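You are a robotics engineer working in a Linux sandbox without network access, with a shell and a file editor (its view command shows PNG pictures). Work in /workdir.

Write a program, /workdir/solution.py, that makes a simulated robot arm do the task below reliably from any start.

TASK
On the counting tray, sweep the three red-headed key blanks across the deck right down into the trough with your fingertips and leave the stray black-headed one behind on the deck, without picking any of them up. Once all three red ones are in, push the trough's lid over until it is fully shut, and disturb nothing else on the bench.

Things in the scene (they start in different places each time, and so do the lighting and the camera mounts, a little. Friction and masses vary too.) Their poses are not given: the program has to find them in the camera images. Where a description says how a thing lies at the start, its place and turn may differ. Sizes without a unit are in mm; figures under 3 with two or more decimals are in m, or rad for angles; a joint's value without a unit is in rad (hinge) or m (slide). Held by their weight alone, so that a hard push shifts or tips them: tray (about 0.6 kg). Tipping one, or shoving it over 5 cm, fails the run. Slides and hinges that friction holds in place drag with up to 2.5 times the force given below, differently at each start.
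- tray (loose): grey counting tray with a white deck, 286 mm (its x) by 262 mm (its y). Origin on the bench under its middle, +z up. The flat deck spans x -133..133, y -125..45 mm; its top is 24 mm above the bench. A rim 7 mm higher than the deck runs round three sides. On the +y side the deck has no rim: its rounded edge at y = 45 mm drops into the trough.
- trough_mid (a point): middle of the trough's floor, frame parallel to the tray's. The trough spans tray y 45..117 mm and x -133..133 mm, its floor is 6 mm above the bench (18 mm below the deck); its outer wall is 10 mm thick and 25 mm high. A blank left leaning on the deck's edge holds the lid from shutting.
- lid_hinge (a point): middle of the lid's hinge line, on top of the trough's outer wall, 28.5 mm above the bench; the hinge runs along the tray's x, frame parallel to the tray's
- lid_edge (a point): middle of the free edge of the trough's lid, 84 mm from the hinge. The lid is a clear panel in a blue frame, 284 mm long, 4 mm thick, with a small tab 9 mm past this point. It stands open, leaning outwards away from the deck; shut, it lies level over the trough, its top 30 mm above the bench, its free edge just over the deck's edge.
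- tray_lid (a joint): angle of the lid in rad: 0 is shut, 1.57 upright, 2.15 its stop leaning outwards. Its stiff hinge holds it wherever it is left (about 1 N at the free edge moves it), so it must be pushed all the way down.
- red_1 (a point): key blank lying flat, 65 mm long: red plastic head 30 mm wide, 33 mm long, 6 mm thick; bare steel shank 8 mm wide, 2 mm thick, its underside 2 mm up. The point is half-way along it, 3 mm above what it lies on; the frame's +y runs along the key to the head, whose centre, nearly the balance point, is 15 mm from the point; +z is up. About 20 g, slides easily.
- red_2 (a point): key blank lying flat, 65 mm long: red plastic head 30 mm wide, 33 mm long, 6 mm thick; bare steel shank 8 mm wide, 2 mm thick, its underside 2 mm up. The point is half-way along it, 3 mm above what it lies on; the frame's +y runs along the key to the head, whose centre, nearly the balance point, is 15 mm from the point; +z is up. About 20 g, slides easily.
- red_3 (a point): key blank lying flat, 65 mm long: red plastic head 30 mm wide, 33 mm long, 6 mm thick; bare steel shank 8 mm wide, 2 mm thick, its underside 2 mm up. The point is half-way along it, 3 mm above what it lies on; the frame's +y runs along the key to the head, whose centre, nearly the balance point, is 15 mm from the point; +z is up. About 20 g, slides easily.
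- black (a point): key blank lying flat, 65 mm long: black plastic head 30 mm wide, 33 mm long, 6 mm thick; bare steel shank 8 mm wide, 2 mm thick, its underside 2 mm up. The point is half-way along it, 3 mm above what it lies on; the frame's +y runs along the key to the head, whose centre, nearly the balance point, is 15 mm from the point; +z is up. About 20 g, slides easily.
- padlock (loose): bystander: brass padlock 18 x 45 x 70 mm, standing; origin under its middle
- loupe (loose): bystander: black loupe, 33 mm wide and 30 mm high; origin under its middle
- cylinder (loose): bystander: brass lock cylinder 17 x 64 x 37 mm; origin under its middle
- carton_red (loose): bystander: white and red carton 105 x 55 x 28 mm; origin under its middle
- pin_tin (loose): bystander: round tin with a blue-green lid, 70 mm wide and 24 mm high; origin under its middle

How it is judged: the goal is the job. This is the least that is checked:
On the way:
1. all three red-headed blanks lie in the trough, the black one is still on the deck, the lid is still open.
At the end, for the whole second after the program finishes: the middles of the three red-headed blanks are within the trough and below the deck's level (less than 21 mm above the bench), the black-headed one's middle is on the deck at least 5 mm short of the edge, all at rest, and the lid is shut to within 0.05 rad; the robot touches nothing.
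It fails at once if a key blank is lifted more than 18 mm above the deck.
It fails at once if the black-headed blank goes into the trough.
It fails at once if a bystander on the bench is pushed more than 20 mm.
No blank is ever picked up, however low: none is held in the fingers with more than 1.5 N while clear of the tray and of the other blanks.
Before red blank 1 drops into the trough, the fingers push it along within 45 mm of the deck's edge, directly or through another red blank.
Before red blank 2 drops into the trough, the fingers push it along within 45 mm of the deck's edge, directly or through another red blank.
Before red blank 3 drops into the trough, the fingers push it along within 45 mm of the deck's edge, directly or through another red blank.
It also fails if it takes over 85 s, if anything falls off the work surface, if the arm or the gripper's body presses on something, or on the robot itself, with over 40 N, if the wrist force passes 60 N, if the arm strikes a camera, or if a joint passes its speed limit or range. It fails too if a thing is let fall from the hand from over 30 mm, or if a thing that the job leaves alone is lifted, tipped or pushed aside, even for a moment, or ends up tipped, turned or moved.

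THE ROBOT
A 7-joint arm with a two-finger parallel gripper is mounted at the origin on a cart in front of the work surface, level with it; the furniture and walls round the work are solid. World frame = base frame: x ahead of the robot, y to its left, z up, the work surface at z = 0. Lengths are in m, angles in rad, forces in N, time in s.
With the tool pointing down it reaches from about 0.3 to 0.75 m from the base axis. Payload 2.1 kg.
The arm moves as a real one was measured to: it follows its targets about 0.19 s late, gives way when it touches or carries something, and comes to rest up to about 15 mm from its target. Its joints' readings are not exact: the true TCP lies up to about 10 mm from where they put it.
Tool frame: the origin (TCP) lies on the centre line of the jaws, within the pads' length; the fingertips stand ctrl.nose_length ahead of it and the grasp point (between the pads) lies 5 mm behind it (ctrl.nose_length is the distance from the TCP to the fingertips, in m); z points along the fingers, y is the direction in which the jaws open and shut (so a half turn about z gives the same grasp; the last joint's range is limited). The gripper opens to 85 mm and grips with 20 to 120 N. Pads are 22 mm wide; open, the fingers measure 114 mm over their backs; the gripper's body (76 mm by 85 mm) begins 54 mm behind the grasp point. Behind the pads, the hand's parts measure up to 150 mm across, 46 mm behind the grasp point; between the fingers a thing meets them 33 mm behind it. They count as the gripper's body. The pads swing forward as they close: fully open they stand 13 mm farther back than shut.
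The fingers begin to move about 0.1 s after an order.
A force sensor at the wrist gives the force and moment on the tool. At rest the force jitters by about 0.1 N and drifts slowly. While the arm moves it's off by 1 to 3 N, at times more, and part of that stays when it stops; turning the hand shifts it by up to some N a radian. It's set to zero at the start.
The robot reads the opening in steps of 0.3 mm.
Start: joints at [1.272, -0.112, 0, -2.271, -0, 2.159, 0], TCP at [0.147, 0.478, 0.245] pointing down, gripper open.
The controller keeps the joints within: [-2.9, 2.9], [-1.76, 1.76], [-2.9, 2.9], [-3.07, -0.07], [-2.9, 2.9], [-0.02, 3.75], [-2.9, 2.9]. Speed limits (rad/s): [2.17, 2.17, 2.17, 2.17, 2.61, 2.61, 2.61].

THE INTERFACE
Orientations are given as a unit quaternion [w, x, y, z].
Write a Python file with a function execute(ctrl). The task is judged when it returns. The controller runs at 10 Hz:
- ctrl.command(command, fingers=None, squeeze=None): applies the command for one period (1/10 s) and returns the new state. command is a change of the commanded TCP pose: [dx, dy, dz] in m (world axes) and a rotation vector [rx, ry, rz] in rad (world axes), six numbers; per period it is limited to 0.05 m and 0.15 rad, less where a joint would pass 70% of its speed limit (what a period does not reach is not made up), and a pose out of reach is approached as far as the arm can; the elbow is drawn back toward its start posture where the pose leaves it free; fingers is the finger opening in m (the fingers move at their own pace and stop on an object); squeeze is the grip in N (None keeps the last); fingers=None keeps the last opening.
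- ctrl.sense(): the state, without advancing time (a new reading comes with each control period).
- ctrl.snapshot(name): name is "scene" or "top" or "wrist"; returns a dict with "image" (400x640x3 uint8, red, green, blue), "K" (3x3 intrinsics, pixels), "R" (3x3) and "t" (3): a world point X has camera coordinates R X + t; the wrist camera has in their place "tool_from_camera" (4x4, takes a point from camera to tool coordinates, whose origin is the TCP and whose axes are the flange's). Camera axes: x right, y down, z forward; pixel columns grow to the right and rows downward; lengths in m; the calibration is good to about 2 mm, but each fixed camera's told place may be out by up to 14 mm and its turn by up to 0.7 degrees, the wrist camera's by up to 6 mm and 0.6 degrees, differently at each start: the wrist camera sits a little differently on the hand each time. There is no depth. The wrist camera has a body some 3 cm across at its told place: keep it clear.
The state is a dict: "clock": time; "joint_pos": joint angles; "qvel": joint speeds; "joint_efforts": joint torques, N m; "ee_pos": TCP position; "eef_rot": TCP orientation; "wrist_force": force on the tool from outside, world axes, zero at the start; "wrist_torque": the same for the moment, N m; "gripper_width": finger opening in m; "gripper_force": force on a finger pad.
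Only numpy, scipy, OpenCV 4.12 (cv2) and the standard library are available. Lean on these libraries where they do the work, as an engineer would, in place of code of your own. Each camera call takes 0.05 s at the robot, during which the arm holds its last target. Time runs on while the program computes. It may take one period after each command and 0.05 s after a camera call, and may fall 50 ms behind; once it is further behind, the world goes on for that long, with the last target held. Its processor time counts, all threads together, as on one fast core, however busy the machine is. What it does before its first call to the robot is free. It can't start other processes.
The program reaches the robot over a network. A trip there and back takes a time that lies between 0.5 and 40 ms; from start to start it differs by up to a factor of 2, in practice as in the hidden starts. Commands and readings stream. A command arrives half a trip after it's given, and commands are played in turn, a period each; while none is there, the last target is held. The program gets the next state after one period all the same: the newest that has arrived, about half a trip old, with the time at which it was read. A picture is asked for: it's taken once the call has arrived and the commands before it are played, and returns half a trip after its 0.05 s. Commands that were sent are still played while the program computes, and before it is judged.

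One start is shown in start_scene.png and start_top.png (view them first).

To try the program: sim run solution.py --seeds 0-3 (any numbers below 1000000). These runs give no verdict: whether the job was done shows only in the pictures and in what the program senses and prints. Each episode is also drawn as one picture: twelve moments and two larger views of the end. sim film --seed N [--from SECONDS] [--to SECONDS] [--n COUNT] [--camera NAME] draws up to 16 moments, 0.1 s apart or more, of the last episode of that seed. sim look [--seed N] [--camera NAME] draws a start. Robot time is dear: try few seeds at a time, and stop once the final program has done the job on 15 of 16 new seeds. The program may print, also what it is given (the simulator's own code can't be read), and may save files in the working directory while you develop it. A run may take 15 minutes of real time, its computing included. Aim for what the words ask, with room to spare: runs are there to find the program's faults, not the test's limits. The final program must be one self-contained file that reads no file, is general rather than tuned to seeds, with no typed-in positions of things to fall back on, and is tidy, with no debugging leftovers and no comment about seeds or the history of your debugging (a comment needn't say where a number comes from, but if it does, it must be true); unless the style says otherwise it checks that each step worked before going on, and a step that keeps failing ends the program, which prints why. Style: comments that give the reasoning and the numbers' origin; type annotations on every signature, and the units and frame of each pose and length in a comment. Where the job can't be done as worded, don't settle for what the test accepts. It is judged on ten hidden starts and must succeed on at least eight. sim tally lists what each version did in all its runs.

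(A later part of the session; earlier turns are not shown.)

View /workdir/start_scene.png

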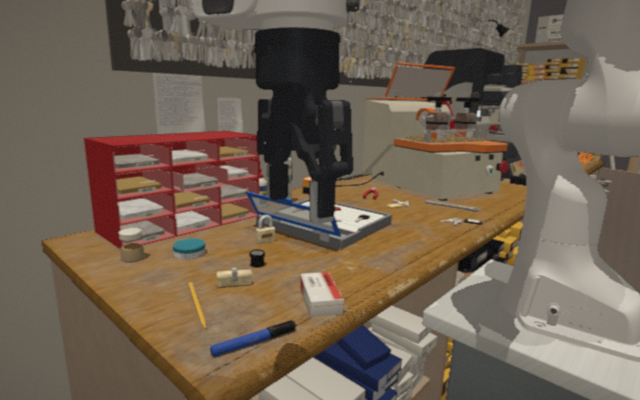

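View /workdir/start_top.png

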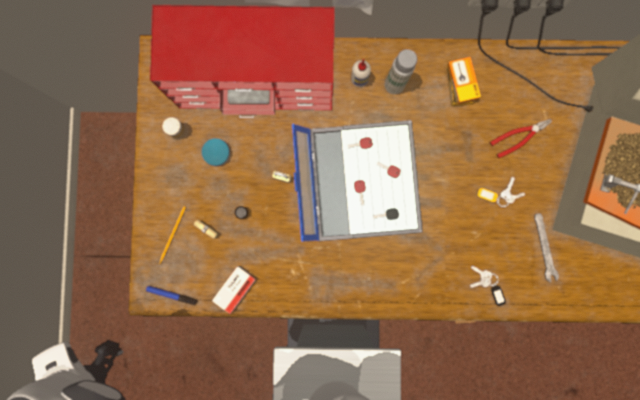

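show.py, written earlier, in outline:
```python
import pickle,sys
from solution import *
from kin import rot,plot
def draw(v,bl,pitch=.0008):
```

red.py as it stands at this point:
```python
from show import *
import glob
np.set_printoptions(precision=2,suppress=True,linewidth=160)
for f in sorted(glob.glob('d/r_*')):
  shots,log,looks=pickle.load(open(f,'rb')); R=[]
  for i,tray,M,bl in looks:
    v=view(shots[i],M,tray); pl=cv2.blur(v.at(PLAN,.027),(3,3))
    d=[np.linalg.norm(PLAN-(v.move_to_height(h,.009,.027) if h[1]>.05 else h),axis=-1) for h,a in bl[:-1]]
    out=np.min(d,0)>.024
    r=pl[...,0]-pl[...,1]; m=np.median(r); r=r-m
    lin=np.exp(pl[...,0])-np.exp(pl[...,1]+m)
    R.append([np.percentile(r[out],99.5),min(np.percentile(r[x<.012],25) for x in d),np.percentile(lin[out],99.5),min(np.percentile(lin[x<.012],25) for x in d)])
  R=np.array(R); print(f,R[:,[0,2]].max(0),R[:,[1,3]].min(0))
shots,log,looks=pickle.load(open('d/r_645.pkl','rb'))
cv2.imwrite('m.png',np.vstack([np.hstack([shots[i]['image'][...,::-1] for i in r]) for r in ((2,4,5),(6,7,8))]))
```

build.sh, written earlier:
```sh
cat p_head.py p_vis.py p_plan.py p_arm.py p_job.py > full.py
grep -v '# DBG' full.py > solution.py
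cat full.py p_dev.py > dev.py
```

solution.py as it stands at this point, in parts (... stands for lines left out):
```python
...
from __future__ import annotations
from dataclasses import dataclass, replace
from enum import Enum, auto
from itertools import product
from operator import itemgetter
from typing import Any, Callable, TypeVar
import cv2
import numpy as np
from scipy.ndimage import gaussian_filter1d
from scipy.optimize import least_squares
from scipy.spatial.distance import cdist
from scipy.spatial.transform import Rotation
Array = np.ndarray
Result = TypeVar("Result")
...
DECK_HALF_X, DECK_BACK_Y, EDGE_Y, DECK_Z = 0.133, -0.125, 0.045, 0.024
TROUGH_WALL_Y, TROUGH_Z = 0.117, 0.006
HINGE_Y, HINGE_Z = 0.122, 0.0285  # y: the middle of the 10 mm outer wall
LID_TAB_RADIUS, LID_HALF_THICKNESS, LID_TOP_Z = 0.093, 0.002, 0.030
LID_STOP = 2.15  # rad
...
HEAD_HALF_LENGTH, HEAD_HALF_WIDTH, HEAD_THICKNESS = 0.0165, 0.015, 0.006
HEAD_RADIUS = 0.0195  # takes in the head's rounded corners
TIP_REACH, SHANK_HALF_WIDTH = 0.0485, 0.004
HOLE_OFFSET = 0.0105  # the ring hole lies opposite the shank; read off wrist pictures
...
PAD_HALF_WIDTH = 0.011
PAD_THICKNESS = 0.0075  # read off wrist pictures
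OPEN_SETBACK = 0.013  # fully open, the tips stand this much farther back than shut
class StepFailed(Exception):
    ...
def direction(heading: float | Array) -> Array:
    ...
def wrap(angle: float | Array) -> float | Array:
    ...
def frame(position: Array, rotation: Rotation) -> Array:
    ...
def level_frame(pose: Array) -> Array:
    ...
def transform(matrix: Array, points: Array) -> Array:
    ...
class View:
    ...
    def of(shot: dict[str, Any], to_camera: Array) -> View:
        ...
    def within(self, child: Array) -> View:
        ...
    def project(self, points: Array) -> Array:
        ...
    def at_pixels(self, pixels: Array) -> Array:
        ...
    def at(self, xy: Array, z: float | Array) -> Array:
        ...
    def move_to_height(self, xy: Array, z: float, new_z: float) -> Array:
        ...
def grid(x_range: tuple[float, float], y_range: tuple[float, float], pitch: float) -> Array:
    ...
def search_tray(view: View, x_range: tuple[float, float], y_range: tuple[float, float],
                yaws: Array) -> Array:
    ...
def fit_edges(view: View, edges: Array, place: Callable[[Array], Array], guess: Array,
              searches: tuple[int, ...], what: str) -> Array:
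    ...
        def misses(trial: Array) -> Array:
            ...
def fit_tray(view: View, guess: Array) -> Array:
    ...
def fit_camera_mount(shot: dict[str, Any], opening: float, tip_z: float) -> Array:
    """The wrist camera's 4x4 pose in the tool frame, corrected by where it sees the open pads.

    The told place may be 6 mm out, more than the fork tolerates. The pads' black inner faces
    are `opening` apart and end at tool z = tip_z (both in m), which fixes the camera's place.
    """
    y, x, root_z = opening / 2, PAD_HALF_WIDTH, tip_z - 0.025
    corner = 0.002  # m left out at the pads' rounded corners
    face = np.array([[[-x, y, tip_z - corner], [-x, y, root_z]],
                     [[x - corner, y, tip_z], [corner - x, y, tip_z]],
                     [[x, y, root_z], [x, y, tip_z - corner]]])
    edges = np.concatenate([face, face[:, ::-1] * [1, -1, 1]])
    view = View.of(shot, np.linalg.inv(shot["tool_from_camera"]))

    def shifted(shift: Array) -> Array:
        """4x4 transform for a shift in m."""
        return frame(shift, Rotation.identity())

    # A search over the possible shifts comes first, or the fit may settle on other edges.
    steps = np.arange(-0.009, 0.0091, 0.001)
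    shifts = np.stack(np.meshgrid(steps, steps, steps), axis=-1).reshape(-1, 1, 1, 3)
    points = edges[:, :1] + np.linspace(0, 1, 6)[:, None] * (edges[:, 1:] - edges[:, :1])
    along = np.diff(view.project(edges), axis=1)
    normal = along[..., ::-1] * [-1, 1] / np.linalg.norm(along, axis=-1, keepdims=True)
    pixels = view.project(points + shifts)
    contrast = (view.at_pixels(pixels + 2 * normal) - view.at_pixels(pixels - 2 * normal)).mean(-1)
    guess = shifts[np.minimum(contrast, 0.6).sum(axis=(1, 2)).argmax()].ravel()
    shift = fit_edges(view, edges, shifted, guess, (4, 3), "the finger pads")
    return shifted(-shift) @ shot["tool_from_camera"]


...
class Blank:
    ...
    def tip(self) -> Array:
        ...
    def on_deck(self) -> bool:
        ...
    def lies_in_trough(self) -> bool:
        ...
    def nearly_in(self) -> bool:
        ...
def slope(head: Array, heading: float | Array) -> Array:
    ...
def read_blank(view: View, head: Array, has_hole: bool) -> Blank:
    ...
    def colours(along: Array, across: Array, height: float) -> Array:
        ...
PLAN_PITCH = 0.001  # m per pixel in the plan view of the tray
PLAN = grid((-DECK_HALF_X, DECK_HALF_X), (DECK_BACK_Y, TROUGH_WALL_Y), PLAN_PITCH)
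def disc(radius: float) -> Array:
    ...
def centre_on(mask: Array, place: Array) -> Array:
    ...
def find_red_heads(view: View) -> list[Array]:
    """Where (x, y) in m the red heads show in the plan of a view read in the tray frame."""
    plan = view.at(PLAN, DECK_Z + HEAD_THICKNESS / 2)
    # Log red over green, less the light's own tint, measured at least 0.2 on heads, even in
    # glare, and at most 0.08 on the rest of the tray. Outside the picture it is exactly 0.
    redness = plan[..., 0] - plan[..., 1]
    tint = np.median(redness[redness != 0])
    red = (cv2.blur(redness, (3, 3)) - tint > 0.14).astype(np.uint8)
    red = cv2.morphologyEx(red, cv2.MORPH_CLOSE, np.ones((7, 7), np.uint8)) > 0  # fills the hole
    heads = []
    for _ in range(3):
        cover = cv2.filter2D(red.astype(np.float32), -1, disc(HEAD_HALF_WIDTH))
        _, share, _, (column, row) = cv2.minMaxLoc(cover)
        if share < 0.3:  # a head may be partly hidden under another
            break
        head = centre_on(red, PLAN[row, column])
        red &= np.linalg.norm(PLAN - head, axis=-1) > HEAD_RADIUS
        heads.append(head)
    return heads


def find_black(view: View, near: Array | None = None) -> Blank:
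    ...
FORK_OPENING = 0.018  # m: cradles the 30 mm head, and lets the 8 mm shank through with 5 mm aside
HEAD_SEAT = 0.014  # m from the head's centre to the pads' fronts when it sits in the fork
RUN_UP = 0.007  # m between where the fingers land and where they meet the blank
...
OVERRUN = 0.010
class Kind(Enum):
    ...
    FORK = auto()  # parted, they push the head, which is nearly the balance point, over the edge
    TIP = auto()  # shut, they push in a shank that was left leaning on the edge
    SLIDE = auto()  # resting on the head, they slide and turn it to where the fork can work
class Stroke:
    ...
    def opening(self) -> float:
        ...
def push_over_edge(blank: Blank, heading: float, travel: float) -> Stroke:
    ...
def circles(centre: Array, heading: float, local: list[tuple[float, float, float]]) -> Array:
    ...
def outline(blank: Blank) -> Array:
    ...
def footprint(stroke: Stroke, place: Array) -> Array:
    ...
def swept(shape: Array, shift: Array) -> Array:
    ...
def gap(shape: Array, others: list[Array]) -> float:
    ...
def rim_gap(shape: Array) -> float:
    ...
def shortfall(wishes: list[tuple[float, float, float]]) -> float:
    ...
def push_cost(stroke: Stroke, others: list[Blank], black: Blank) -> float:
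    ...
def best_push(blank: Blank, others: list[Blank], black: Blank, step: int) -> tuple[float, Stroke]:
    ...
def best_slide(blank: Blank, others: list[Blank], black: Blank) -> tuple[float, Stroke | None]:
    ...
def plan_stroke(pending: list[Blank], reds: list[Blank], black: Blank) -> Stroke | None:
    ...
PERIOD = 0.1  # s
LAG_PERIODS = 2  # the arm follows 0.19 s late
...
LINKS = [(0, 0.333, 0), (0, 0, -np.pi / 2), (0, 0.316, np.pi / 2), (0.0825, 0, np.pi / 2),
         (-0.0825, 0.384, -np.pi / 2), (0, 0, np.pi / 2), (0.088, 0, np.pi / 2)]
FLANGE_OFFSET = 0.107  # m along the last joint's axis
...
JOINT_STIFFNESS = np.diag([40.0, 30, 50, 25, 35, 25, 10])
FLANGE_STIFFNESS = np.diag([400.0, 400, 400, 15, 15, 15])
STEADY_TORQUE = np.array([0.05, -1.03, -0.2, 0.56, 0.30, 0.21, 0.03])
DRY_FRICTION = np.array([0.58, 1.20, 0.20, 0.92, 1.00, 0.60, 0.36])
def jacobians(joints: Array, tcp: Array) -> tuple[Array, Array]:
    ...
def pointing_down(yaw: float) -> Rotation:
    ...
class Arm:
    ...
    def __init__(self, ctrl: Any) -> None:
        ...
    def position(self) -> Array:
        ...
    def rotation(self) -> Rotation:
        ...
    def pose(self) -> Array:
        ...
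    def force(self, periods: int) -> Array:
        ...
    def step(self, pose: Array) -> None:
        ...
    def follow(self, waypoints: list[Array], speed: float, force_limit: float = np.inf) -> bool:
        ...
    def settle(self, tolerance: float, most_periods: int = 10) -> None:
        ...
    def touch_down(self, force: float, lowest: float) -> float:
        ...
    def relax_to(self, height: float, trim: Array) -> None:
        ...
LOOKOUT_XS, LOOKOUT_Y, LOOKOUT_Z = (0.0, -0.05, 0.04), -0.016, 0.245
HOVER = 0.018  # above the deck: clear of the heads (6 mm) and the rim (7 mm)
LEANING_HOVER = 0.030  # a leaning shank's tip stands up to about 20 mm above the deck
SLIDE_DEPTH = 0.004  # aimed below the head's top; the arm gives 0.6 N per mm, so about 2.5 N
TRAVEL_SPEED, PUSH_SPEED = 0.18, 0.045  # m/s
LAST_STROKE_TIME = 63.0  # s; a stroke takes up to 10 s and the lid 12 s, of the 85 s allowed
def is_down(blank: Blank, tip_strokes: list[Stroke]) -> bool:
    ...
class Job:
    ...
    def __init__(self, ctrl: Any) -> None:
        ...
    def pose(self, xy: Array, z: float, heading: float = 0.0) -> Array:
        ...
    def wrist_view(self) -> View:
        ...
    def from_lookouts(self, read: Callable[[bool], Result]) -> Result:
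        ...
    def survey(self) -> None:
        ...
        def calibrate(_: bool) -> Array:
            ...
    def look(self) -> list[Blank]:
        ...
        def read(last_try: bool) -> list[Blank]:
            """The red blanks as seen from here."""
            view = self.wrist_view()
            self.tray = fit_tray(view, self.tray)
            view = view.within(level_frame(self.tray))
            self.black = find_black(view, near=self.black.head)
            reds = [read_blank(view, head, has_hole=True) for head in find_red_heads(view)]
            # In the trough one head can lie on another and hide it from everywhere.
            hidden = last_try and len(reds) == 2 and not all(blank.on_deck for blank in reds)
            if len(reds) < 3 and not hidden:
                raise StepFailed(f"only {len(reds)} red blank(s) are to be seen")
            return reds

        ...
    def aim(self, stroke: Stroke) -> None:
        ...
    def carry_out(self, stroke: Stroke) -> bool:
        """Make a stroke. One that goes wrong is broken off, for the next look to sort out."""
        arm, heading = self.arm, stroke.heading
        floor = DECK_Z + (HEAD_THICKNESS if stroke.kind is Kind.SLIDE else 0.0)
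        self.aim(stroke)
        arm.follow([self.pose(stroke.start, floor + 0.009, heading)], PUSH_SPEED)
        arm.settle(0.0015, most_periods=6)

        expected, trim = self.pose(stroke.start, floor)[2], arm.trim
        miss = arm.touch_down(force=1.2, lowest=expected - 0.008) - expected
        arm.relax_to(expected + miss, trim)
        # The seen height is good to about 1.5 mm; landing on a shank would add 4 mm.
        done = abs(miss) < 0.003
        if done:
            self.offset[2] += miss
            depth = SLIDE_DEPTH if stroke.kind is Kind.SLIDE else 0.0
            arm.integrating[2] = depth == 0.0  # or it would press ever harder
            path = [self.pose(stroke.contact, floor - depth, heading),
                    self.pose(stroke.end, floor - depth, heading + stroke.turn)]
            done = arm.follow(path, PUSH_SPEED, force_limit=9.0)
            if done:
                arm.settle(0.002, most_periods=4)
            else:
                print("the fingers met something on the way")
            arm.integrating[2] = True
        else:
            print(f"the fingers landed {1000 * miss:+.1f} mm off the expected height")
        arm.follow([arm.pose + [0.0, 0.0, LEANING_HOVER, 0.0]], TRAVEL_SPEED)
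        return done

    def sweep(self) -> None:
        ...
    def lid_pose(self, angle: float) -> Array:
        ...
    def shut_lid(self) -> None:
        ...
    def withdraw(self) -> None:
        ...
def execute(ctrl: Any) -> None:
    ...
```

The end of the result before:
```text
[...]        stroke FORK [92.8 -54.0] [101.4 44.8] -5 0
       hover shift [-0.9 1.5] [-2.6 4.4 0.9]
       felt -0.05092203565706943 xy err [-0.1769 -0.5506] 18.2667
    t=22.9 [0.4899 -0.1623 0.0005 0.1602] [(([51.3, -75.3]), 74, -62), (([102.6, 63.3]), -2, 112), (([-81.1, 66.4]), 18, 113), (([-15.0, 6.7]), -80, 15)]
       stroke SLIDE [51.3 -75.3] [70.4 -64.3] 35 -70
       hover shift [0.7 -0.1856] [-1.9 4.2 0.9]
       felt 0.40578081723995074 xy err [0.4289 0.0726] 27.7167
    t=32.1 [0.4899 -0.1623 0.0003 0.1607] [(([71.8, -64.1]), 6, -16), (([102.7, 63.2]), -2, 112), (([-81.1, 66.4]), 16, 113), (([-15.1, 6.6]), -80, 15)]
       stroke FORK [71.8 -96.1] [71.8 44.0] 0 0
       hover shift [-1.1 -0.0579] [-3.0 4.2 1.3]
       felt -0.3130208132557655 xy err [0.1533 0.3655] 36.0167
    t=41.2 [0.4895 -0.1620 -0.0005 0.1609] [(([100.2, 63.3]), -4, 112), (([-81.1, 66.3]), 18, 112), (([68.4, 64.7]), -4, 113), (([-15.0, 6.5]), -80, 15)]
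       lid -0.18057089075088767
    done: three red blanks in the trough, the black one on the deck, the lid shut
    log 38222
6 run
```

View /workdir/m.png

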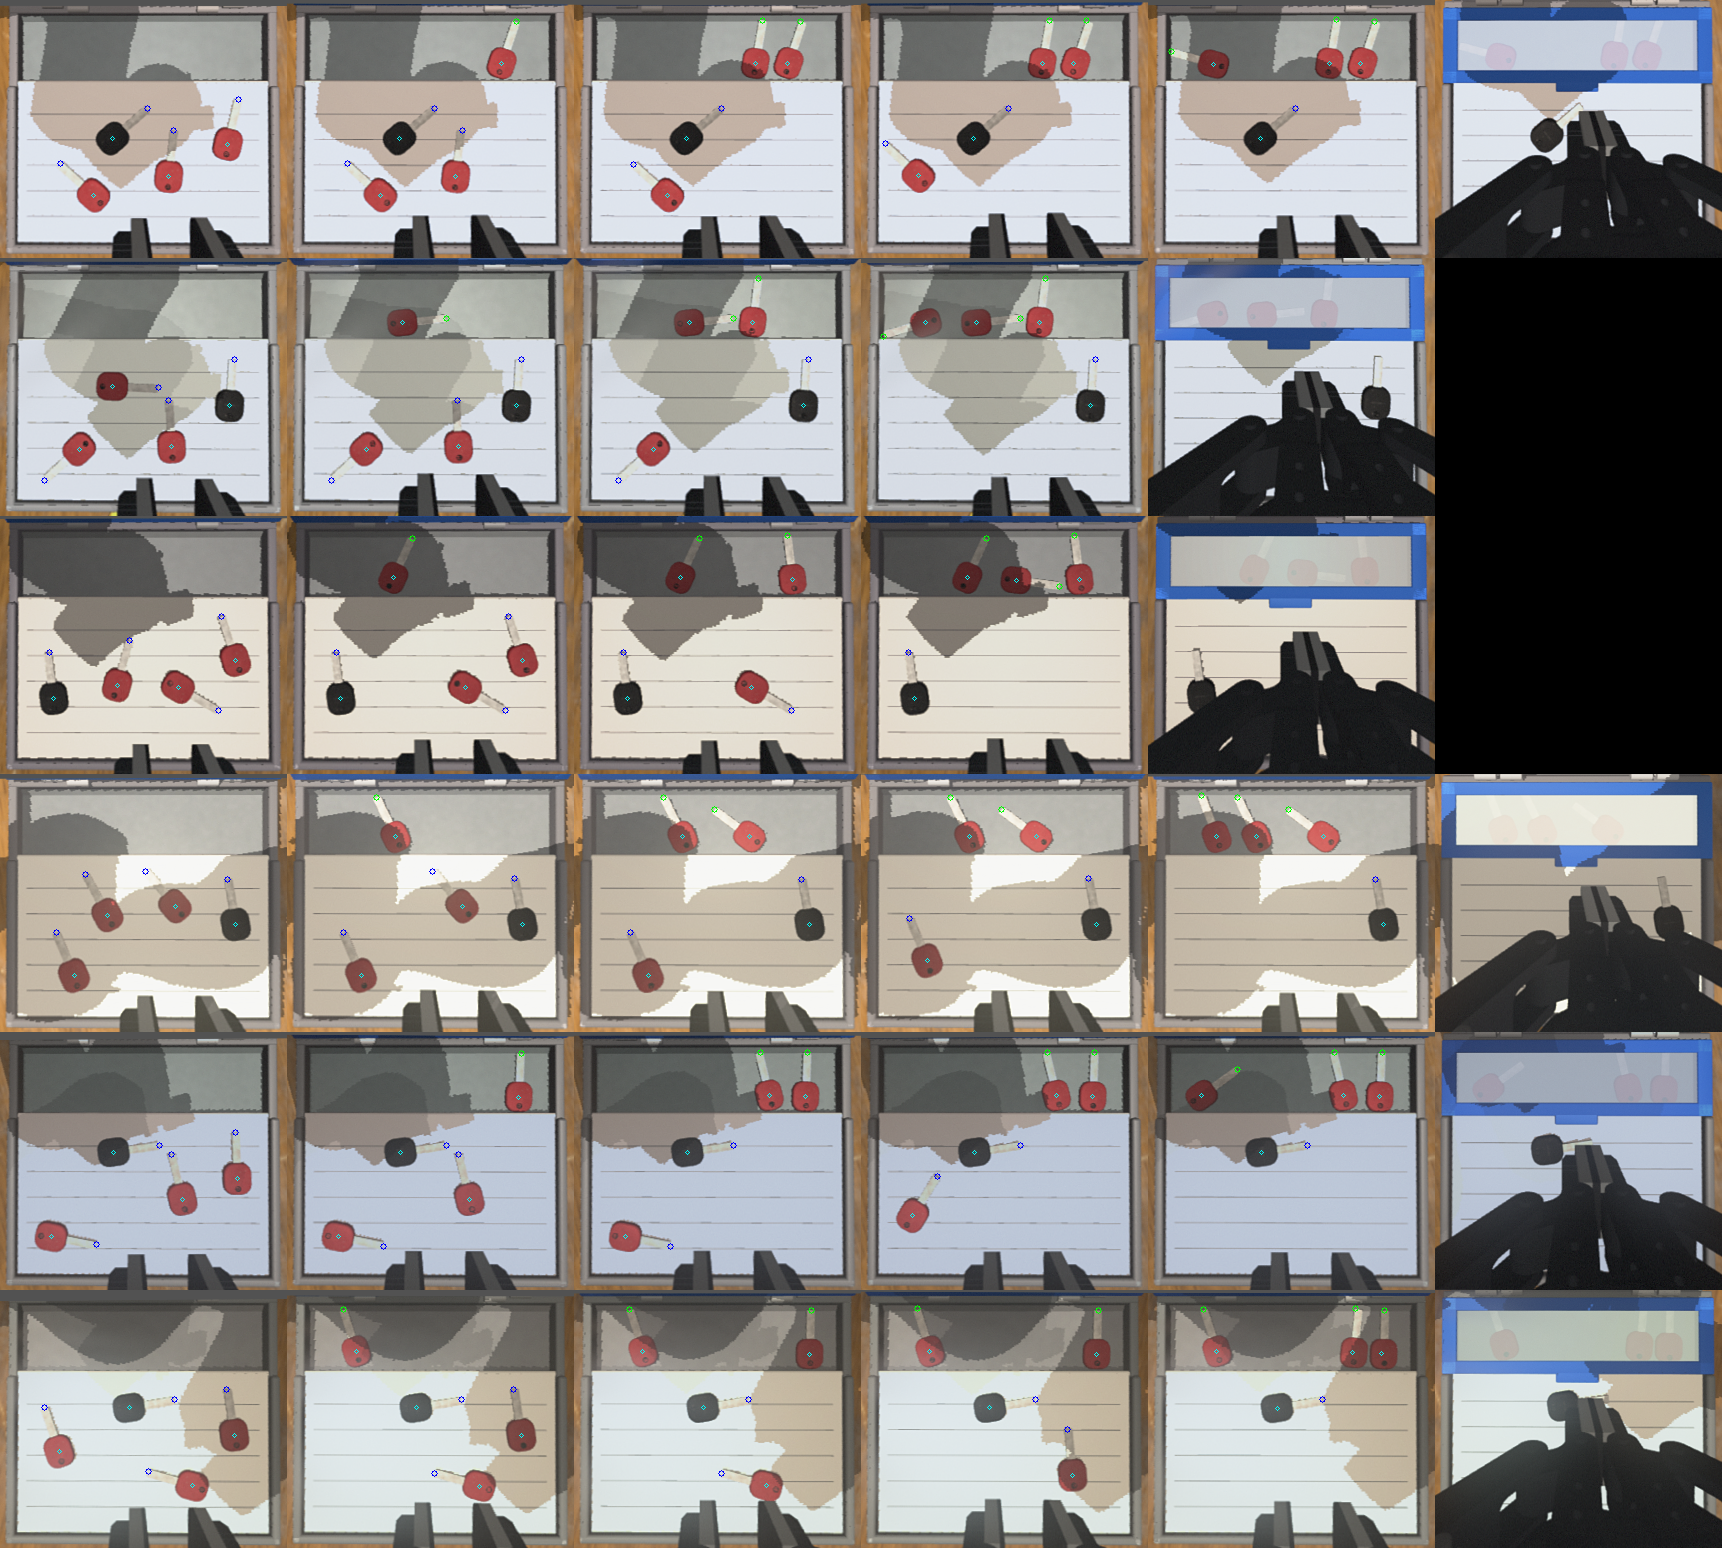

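```bash
cd /workdir; cat > red.py <<'E'
from show import *
import glob,solution
np.set_printoptions(precision=2,suppress=True,linewidth=160)
ls=solution.least_squares; last=[]
def spy(*a,**k): r=ls(*a,**k); last.append(r); return r
solution.least_squares=spy; ims=[]
for f in sorted(glob.glob('d/r_*')):
  shots,log,looks=pickle.load(open(f,'rb')); R=[];ag=[]
  for i,tray,M,bl in looks:
    v=view(shots[i],M,tray); pl=cv2.blur(v.at(PLAN,.027),(3,3))
    fit_tray(view(shots[i],M,np.zeros(4)),tray); ag.append(np.mean(abs(last[-1].fun)<1.5))
    d=[np.linalg.norm(PLAN-(v.move_to_height(h,.009,.027) if h[1]>.05 else h),axis=-1) for h,a in bl[:-1]]
    out=np.min(d,0)>.024; row=[]
    for k in (0,.5,.8,1):
      r=pl[...,0]-pl[...,1]-k*(pl[...,1]-pl[...,2]); r=r-np.median(r)
      row+=[np.percentile(r[out],99.5),-min(np.percentile(r[x<.012],25 if not any(0<np.linalg.norm(a[0]-b[0])<.05 for a in bl for b in bl) else 60) for x in d)]
    R.append(row)
  try: M=fit_camera_mount(shots[1],shots[1]['s']['gripper_width'],.001)
  except StepFailed: pass
  pe=(abs(last[-1].fun)<1.5).reshape(6,-1).mean(1)
  print(f,abs(np.max(R,0)),'tray',round(min(ag),2),'pads',pe,pe.mean().round(2),last[-1].x*1e3)
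  if pe.mean()<.9:
    im=shots[1]['image'][...,::-1]; im=cv2.resize((255*(im/255)**.6).astype(np.uint8),None,fx=2.5,fy=2.5)
    v=View.of(shots[1],np.linalg.inv(shots[1]['tool_from_camera']))
    for sg in(1,-1):
      P=v.project(np.array([[-.011,1,-.024],[-.011,1,.001],[.011,1,.001],[.011,1,-.024]])*[1,sg*.04275,1]+last[-1].x)
      cv2.polylines(im,[((P+.5)*2.5).astype(np.int32)],False,(0,255,0))
    ims.append(im[600:,420:1420])
ims=ims[:8]+[ims[0]*0]*(len(ims[:8])%2); cv2.imwrite('m.png',np.vstack([np.hstack(ims[i:i+2]) for i in range(0,len(ims),2)]))
E
python3 red.py
```

View /workdir/m.png

```text
d/r_10527.pkl [0.04 0.67 0.06 0.7  0.08 0.72 0.1  0.73] tray 0.92 pads [0.13 1.   1.   0.1  1.   1.  ] 0.71 [3.75 2.25 0.08]
d/r_1766.pkl [0.04 0.64 0.05 0.69 0.08 0.72 0.1  0.75] tray 0.87 pads [0.67 1.   1.   0.07 0.97 1.  ] 0.78 [ 0.93 -0.99 -6.97]
d/r_19269.pkl [0.07 0.35 0.04 0.33 0.04 0.32 0.05 0.31] tray 0.91 pads [0.1  1.   0.97 0.83 0.93 0.1 ] 0.66 [-0.43  0.84 -0.08]
d/r_24905.pkl [0.04 0.78 0.05 0.81 0.07 0.83 0.08 0.84] tray 0.94 pads [0.13 1.   0.97 0.07 0.97 0.9 ] 0.67 [-0.06  1.62 -1.67]
d/r_3186.pkl [0.11 0.82 0.06 0.81 0.06 0.81 0.06 0.8 ] tray 0.92 pads [0.87 0.93 0.13 0.83 0.93 1.  ] 0.78 [-3.24  1.26  0.29]
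d/r_35158.pkl [0.04 0.73 0.06 0.79 0.09 0.82 0.11 0.84] tray 0.88 pads [0.07 0.97 0.97 0.87 0.9  0.23] 0.67 [ 3.52 -2.18 -0.38]
d/r_38222.pkl [0.08 0.45 0.05 0.45 0.04 0.45 0.04 0.44] tray 0.9 pads [0.1  0.97 0.87 0.83 0.9  0.1 ] 0.63 [-4.07  3.64  1.33]
d/r_42929.pkl [0.01 0.33 0.03 0.33 0.06 0.33 0.08 0.33] tray 0.91 pads [0.07 0.93 0.93 0.87 0.93 0.1 ] 0.64 [ 0.32 -1.25  4.28]
d/r_52931.pkl [0.12 0.65 0.06 0.63 0.03 0.6  0.02 0.59] tray 0.94 pads [0.33 0.93 0.17 0.2  0.5  0.93] 0.51 [-2.03  5.34 -3.69]
d/r_53068.pkl [0.05 0.38 0.07 0.41 0.11 0.43 0.13 0.45] tray 0.92 pads [0.93 0.97 0.   0.9  0.93 0.07] 0.63 [ 0.2   3.76 -2.8 ]
d/r_53079.pkl [0.08 0.81 0.06 0.81 0.04 0.8  0.04 0.8 ] tray 0.93 pads [0.   0.97 0.97 0.83 0.97 0.13] 0.64 [-1.64  0.35 -4.36]
d/r_57798.pkl [0.05 0.83 0.04 0.83 0.05 0.83 0.05 0.83] tray 0.93 pads [0.13 0.97 0.97 0.87 1.   0.7 ] 0.77 [-6.3  -0.44 -0.34]
d/r_63069.pkl [0.04 0.64 0.07 0.68 0.09 0.7  0.1  0.72] tray 0.91 pads [0.1  0.97 1.   0.87 0.93 0.1 ] 0.66 [ 2.16 -1.33 -5.92]
d/r_645.pkl [0.02 0.21 0.02 0.2  0.02 0.18 0.02 0.17] tray 0.93 pads [0.13 0.93 0.97 0.87 0.93 0.13] 0.66 [-1.78 -1.14 -3.08]
```

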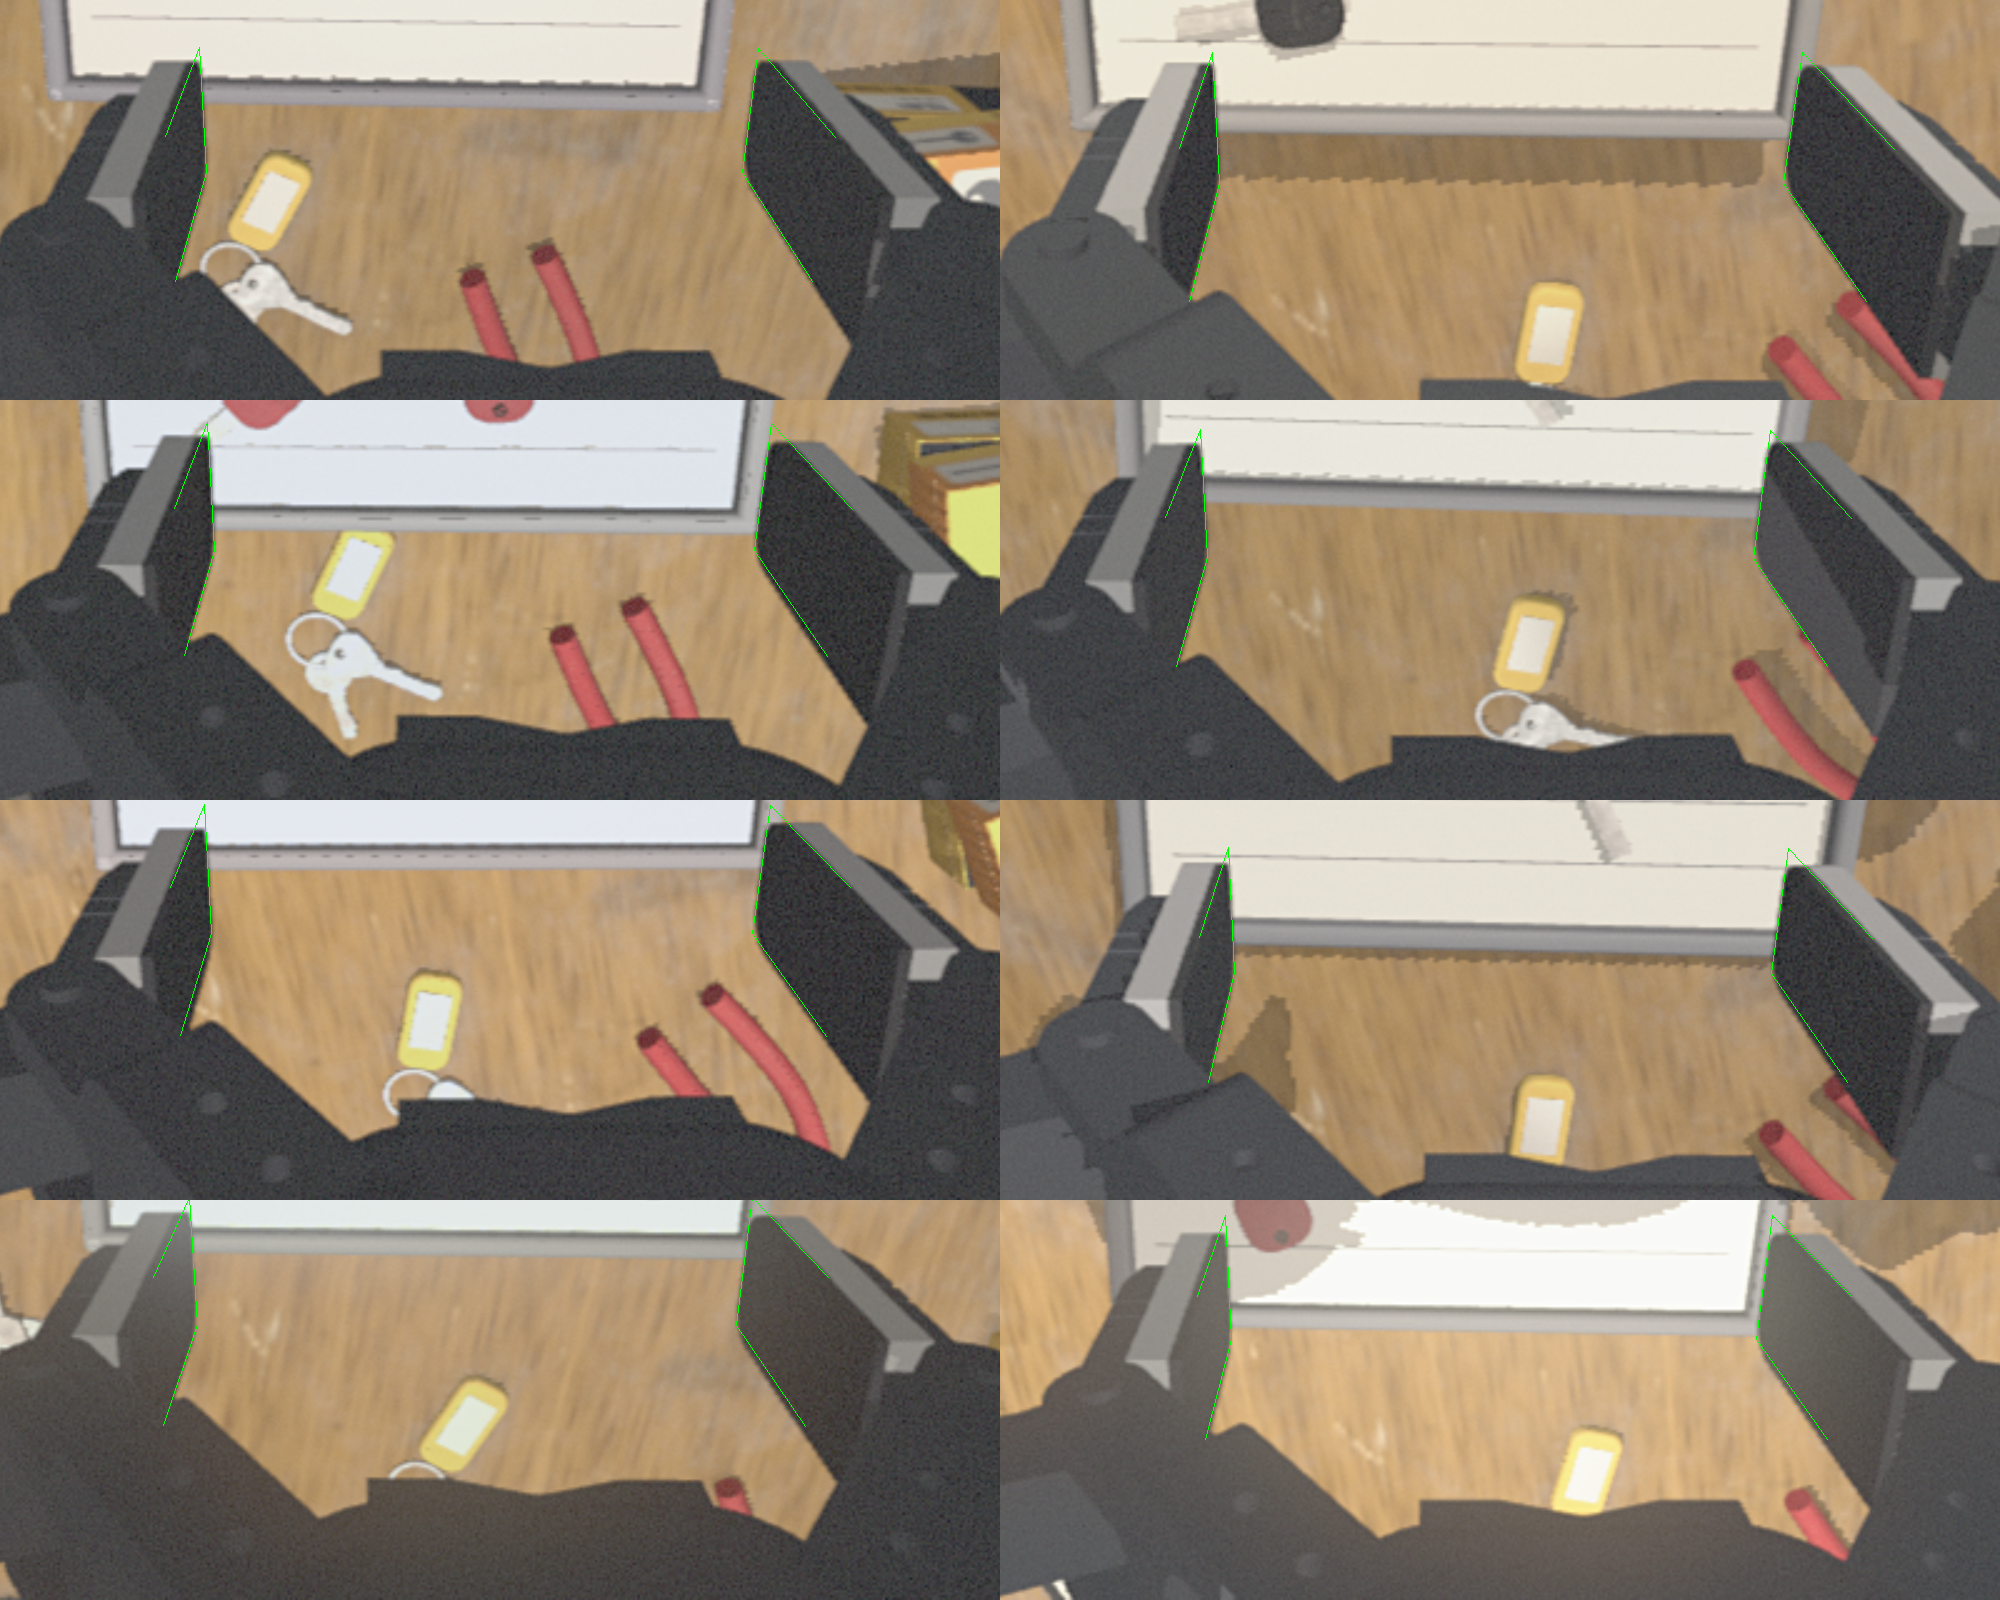

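```bash
cd /workdir; python3 - <<'E'
def sub(f,a,b):
    s=open(f).read(); assert a in s,a; open(f,'w').write(s.replace(a,b))
sub('p_vis.py','''    face = np.array([[[-x, y, tip_z - corner], [-x, y, root_z]],
                     [[x - corner, y, tip_z], [corner - x, y, tip_z]],
''','''    # The tip and the far side of each face: the two edges that show against the background.
    face = np.array([[[x - corner, y, tip_z], [corner - x, y, tip_z]],
''')
sub('p_vis.py','[[-x, y, tip_z - corner]' if False else '''                     [[x, y, root_z], [x, y, tip_z - corner]]])
''','''                     [[x, y, root_z], [x, y, tip_z - corner]]])
''')
sub('p_vis.py','corner = 0.002 ','corner = 0.003 ')
sub('p_vis.py','''    # Log red over green, less the light's own tint, measured at least 0.2 on heads, even in
    # glare, and at most 0.08 on the rest of the tray. Outside the picture it is exactly 0.
    redness = plan[..., 0] - plan[..., 1]
''','''    # Warm light raises red over green and green over blue alike; a red head raises only the
    # first. Less the light's own tint, this measured at least 0.2 on heads, even in glare, and at
    # most 0.07 on the rest of the tray. Outside the picture it is exactly 0.
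    redness = (plan[..., 0] - plan[..., 1]) - 0.5 * (plan[..., 1] - plan[..., 2])
''')
sub('p_vis.py','- tint > 0.14','- tint > 0.13')
sub('p_job.py','''        # The seen height is good to about 1.5 mm; landing on a shank would add 4 mm.
        done = abs(miss) < 0.003
        if done:
            self.offset[2] += miss
''','''        # The seen height is good to about 2 mm. Landing on a shank adds 4 mm; missing the head
        # that was to be slid takes off 6 mm.
        done = -0.0045 < miss < 0.003
        if done:
            self.offset[2] += miss
''')
sub('p_job.py','''            print(f"the fingers landed {1000 * miss:+.1f} mm off the expected height")
''','''            print(f"the fingers landed {1000 * miss:+.1f} mm off the expected height")
            self.offset[2] += 0.001 * np.sign(miss)  # in case it was the seen height that is out
''')
sub('p_job.py','''            self.tray = fit_tray(view, self.tray)
            view = view.within''','''            tray = fit_tray(view, self.tray)
            self.offset[2] += self.tray[2] - tray[2]  # the felt height is the surer one: keep it
            self.tray = tray
            view = view.within''')
sub('red.py','reshape(6,-1)','reshape(4,-1)')
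sub('red.py','pe.mean()<.9','True')
E
sh build.sh; python3 red.py | cut -c 1-15,58-; cat solution.py | awk 'length>100{print FILENAME": "FNR": "length}'; cat p_job.py
```

```text
d/r_10527.pkl [ray 0.92 pads [1.   0.97 1.   1.  ] 0.99 [3.93 2.25 0.12]
d/r_1766.pkl [0ay 0.87 pads [1. 1. 1. 1.] 1.0 [ 0.94 -0.97 -6.98]
d/r_19269.pkl [ray 0.91 pads [1.   0.93 1.   1.  ] 0.98 [ 0.58  0.92 -0.19]
d/r_24905.pkl [ray 0.94 pads [1.   0.97 1.   0.93] 0.98 [ 0.14  1.6  -1.58]
d/r_3186.pkl [0ay 0.92 pads [1.   0.93 1.   1.  ] 0.98 [-2.32  1.13  0.49]
d/r_35158.pkl [ray 0.88 pads [1.   0.93 1.   1.  ] 0.98 [ 4.45 -2.11 -0.44]
d/r_38222.pkl [ray 0.9 pads [1.   0.83 1.   1.  ] 0.96 [-2.98  3.74  1.22]
d/r_42929.pkl [ray 0.91 pads [1.   0.93 1.   1.  ] 0.98 [ 1.49 -1.23  4.28]
d/r_52931.pkl [ray 0.94 pads [1.   0.93 0.6  1.  ] 0.88 [-1.27  4.93 -5.03]
d/r_53068.pkl [ray 0.92 pads [1. 1. 1. 1.] 1.0 [ 1.84  3.62 -2.62]
d/r_53079.pkl [ray 0.93 pads [1. 1. 1. 1.] 1.0 [-0.68  0.4  -4.41]
d/r_57798.pkl [ray 0.93 pads [1.   0.83 1.   1.  ] 0.96 [-5.45 -0.43 -0.37]
d/r_63069.pkl [ray 0.91 pads [1. 1. 1. 1.] 1.0 [ 3.19 -1.26 -5.99]
d/r_645.pkl [0.y 0.93 pads [1.   0.97 1.   1.  ] 0.99 [-0.71 -1.14 -3.07]
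-: 239: 103
-: 286: 108
-: 494: 101
-: 726: 101
-: 734: 101
-: 761: 103
-: 766: 103
-: 795: 104
-: 801: 104
-: 851: 101
-: 903: 101
# --------------------------------------------------------------------------------- the job

# Fingertip places (m, tray frame).
# From a lookout the camera sees the whole trough, and the fingers hide only the deck's last 25 mm.
LOOKOUT_XS, LOOKOUT_Y, LOOKOUT_Z = (0.0, -0.05, 0.04), -0.016, 0.245
HOVER = 0.018  # above the deck: clear of the heads (6 mm) and the rim (7 mm)
LEANING_HOVER = 0.030  # a leaning shank's tip stands up to about 20 mm above the deck
SLIDE_DEPTH = 0.004  # aimed below the head's top; the arm gives 0.6 N per mm, so about 2.5 N
TRAVEL_SPEED, PUSH_SPEED = 0.18, 0.045  # m/s
LAST_STROKE_TIME = 63.0  # s; a stroke takes up to 10 s and the lid 12 s, of the 85 s allowed


def is_down(blank: Blank, tip_strokes: list[Stroke]) -> bool:
    """Whether a red blank lies in the trough.

    A tip lying against the trough's side, or under another blank, can seem to lean on the edge.
    It does not if the shut fingers have already grazed the deck where it seems to be.
    """
    tip = [np.append(blank.tip, 0.0)[None]]
    grazed = any(gap(swept(footprint(stroke, stroke.start), stroke.end - stroke.start), tip) < 0.002
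                 for stroke in tip_strokes)
    return blank.lies_in_trough or (grazed and not blank.on_deck)


class Job:
    """The robot, what it knows of the tray, and the steps of the task."""

    def __init__(self, ctrl: Any) -> None:
        self.ctrl = ctrl
        self.arm = Arm(ctrl)
        self.tray = np.zeros(4)  # x, y, z (m) and yaw (rad) of the tray in the world frame
        self.mount = np.eye(4)  # the wrist camera's pose in the tool frame, m
        self.black = Blank(np.zeros(2), 0.0)
        # Where things prove to be from close by, less where the lookout put them (m, tray frame).
        # It comes to about 5 mm, from small turns of the camera and of the arm's readings.
        self.offset = np.zeros(3)

    def pose(self, xy: Array, z: float, heading: float = 0.0) -> Array:
        """Arm pose (world frame) for fingertips at (xy, z) in m and a heading, in the tray frame."""
        position = transform(level_frame(self.tray), self.offset + [*xy, z + self.ctrl.nose_length])
        return np.append(position, self.tray[3] + heading - np.pi / 2)

    def wrist_view(self) -> View:
        """A wrist picture, read in the world frame."""
        shot = self.ctrl.snapshot("wrist")
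        self.arm.state = self.ctrl.sense()
        return View.of(shot, np.linalg.inv(frame(self.arm.position, self.arm.rotation) @ self.mount))

    def from_lookouts(self, read: Callable[[bool], Result]) -> Result:
        """Try `read` at one lookout after another; it is told whether this is the last one.

        Glare and the arm's shadow move with the hand, so a second place often sees what the
        first could not.
        """
        for x in LOOKOUT_XS:
            self.arm.follow([self.pose(np.array([x, LOOKOUT_Y]), LOOKOUT_Z)], TRAVEL_SPEED)
            self.arm.settle(0.004)
            try:
                return read(x == LOOKOUT_XS[-1])
            except StepFailed as failure:
                print(f"poor view: {failure}")
        raise StepFailed("the tray could not be read from any lookout")

    def survey(self) -> None:
        """Find the tray and the black blank from above, go there, and correct the wrist camera."""
        shot = self.ctrl.snapshot("top")
        view = View.of(shot, frame(shot["t"], Rotation.from_matrix(shot["R"])))
        # Searched: the bench within the arm's reach, with the trough broadly to the robot's left.
        self.tray = search_tray(view, (0.3, 0.75), (-0.35, 0.35), np.arange(-0.8, 0.81, 0.04))
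        self.black = find_black(view.within(level_frame(self.tray)))

        def calibrate(_: bool) -> Array:
            """Correct the camera's mount, then find the tray's exact pose with it."""
            self.mount = fit_camera_mount(self.ctrl.snapshot("wrist"), self.arm.state["gripper_width"],
                                          self.ctrl.nose_length - OPEN_SETBACK)
            # The top camera's and the joints' errors add up to 45 mm; the yaw is already good.
            x, y, _, yaw = self.tray
            wrist = self.wrist_view()
            rough = search_tray(wrist, (x - 0.045, x + 0.045), (y - 0.045, y + 0.045), np.array([yaw]))
            return fit_tray(wrist, rough)

        self.tray = self.from_lookouts(calibrate)

    def look(self) -> list[Blank]:
        """Rise, measure the tray and the black blank anew, and find the red ones."""
        def read(last_try: bool) -> list[Blank]:
            """The red blanks as seen from here."""
            view = self.wrist_view()
            tray = fit_tray(view, self.tray)
            self.offset[2] += self.tray[2] - tray[2]  # the felt height is the surer one: keep it
            self.tray = tray
            view = view.within(level_frame(self.tray))
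            self.black = find_black(view, near=self.black.head)
            reds = [read_blank(view, head, has_hole=True) for head in find_red_heads(view)]
            print(f"t={self.arm.state['clock']:.1f}", self.tray, [(b.head * 1e3, round(np.degrees(b.heading)), round(b.tip[1] * 1e3)) for b in reds + [self.black]])  # DBG
            # In the trough one head can lie on another and hide it from everywhere.
            hidden = last_try and len(reds) == 2 and not all(blank.on_deck for blank in reds)
            if len(reds) < 3 and not hidden:
                raise StepFailed(f"only {len(reds)} red blank(s) are to be seen")
            return reds

        self.arm.opening = FORK_OPENING  # wide open, the fingers would hide the deck's corners
        return self.from_lookouts(read)

    def aim(self, stroke: Stroke) -> None:
        """Hover over a stroke's start and refine the offset from a close picture of the head."""
        hover = LEANING_HOVER if stroke.kind is Kind.TIP else HOVER
        # The fingers would hide the head that they are to land on, so they wait behind it.
        place = stroke.start - (0.030 if stroke.kind is Kind.SLIDE else 0.0) * direction(stroke.heading)
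        self.arm.opening = stroke.opening
        self.arm.follow([self.pose(place, DECK_Z + hover, stroke.heading)], TRAVEL_SPEED)
        self.arm.settle(0.003)
        if stroke.kind is Kind.TIP:  # a leaning head's height, and so its place, is less certain
            return
        view = self.wrist_view().within(level_frame(self.tray) @ level_frame(np.append(self.offset, 0)))
        for head in find_red_heads(view):
            if np.linalg.norm(head - stroke.blank.head) < 0.010:
                self.offset[:2] += head - stroke.blank.head
                print("   hover shift", (head - stroke.blank.head) * 1e3, self.offset * 1e3)  # DBG

    def carry_out(self, stroke: Stroke) -> bool:
        """Make a stroke. One that goes wrong is broken off, for the next look to sort out."""
        arm, heading = self.arm, stroke.heading
        floor = DECK_Z + (HEAD_THICKNESS if stroke.kind is Kind.SLIDE else 0.0)
        self.aim(stroke)
        arm.follow([self.pose(stroke.start, floor + 0.009, heading)], PUSH_SPEED)
        arm.settle(0.0015, most_periods=6)

        expected, trim = self.pose(stroke.start, floor)[2], arm.trim
        miss = arm.touch_down(force=1.2, lowest=expected - 0.008) - expected
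        arm.relax_to(expected + miss, trim)
        print("   felt", miss * 1e3, "xy err", (arm.position - arm.pose[:3])[:2] * 1e3, arm.state["clock"])  # DBG
        # The seen height is good to about 2 mm. Landing on a shank adds 4 mm; missing the head
        # that was to be slid takes off 6 mm.
        done = -0.0045 < miss < 0.003
        if done:
            self.offset[2] += miss
            depth = SLIDE_DEPTH if stroke.kind is Kind.SLIDE else 0.0
            arm.integrating[2] = depth == 0.0  # or it would press ever harder
            path = [self.pose(stroke.contact, floor - depth, heading),
                    self.pose(stroke.end, floor - depth, heading + stroke.turn)]
            done = arm.follow(path, PUSH_SPEED, force_limit=9.0)
            if done:
                arm.settle(0.002, most_periods=4)
            else:
                print("the fingers met something on the way")
            arm.integrating[2] = True
        else:
            print(f"the fingers landed {1000 * miss:+.1f} mm off the expected height")
            self.offset[2] += 0.001 * np.sign(miss)  # in case it was the seen height that is out
        arm.follow([arm.pose + [0.0, 0.0, LEANING_HOVER, 0.0]], TRAVEL_SPEED)
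        return done

    def sweep(self) -> None:
        """Move red blanks until a picture shows them all lying in the trough."""
        tip_strokes: list[Stroke] = []  # those made since a head was last moved
        reds = self.look()
        while pending := [blank for blank in reds if not is_down(blank, tip_strokes)]:
            # A doubtful tip gets its push last. If it cannot, the lid will show how it lies.
            surely_out = [blank for blank in pending if not blank.nearly_in]
            in_time = self.arm.state["clock"] < LAST_STROKE_TIME
            stroke = plan_stroke(surely_out or pending, reds, self.black) if in_time else None
            if stroke is None:
                if not surely_out:
                    return
                raise StepFailed("no stroke reaches a red blank and clears the black one" if in_time
                                 else f"out of time with {len(pending)} red blank(s) still to go in")
            print("   stroke", stroke.kind.name, stroke.start * 1e3, stroke.end * 1e3, round(np.degrees(stroke.heading)), round(np.degrees(stroke.turn)))  # DBG
            done = self.carry_out(stroke)
            if stroke.kind is not Kind.TIP:
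                tip_strokes = []
            elif done:
                tip_strokes.append(stroke)
            reds = self.look()

    def lid_pose(self, angle: float) -> Array:
        """Arm pose (world frame) at which the shut fingers hold the lid's middle at `angle` (rad).

        While the lid leans outwards its tab bears on the pads' side; past upright the pads'
        corner bears on its top. Either way the tips overlap the tab by 17 mm: enough not to slip
        off, far enough out that the force does not shift the tray, and above the 70 mm padlock.
        """
        overlap = 0.017
        if angle > np.pi / 2:
            y, z = -LID_TAB_RADIUS * np.cos(angle), LID_TAB_RADIUS * np.sin(angle) - overlap
        else:
            y, z = (LID_TAB_RADIUS - overlap) * np.array([-np.cos(angle), np.sin(angle)])
        y += HINGE_Y + LID_HALF_THICKNESS * np.sin(angle) + PAD_HALF_WIDTH
        z += HINGE_Z + LID_HALF_THICKNESS * max(np.cos(angle), 0.0)
        return self.pose(np.array([0.0, y]), z)

    def shut_lid(self) -> None:
        """Come down behind the open lid, carry it over, press it home and feel that it is down."""
        arm = self.arm
        arm.opening = 0.0
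        # 15 mm outside the lid at its stop, and on the way there 30 mm above it when upright.
        behind = self.lid_pose(LID_STOP) + [*(0.015 * direction(self.tray[3])), 0.0, 0.0]
        above = behind.copy()
        above[2] = self.pose(np.zeros(2), HINGE_Z + LID_TAB_RADIUS + 0.030)[2]
        arm.follow([above], TRAVEL_SPEED)
        arm.settle(0.004, most_periods=4)
        if not arm.follow([behind], speed=0.08, force_limit=6.0):
            arm.follow([above], TRAVEL_SPEED)
            raise StepFailed("something is in the way behind the lid")
        arm.settle(0.003, most_periods=4)
        arc = [self.lid_pose(angle) for angle in np.linspace(LID_STOP, 0.12, 24)]
        if not arm.follow(arc, PUSH_SPEED, force_limit=15.0):
            raise StepFailed("the lid does not give way")

        shut = self.pose(np.zeros(2), LID_TOP_Z)[2]
        for force in (5.0, 12.0):  # N; the hinge takes up to 3 N, a badly lying blank more
            trim = arm.trim
            felt = arm.touch_down(force, lowest=shut - 0.008)
            arm.relax_to(felt, trim)
            print("   lid", (felt - shut) * 1e3)  # DBG
            arm.follow([arm.pose + [0.0, 0.0, 0.010, 0.0]], PUSH_SPEED)
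            arm.settle(0.003, most_periods=4)
            # 0.05 rad is 3.8 mm where the fingers press; lower than the lid, they have missed it.
            if -0.005 < felt - shut < 0.002:
                return
        raise StepFailed(f"the lid is not shut: the fingers stop {1000 * (felt - shut):+.1f} mm off")

    def withdraw(self) -> None:
        """Lift the hand straight up, clear of everything, and let it come to rest."""
        clear = self.arm.pose.copy()
        clear[2] = max(clear[2], 0.17)  # m, world: the fingertips end above even an upright lid
        self.arm.follow([clear], TRAVEL_SPEED)
        self.arm.settle(0.005, most_periods=4)


def execute(ctrl: Any) -> None:
    """Do the task, or print why it had to be given up."""
    cv2.setNumThreads(1)  # the time of all threads counts, so more of them only add overhead
    job = Job(ctrl)
    try:
        job.survey()
        job.sweep()
        job.shut_lid()
        print("done: three red blanks in the trough, the black one on the deck, the lid shut")
    except StepFailed as failure:
        print(f"stopped: {failure}")
    job.withdraw()
```

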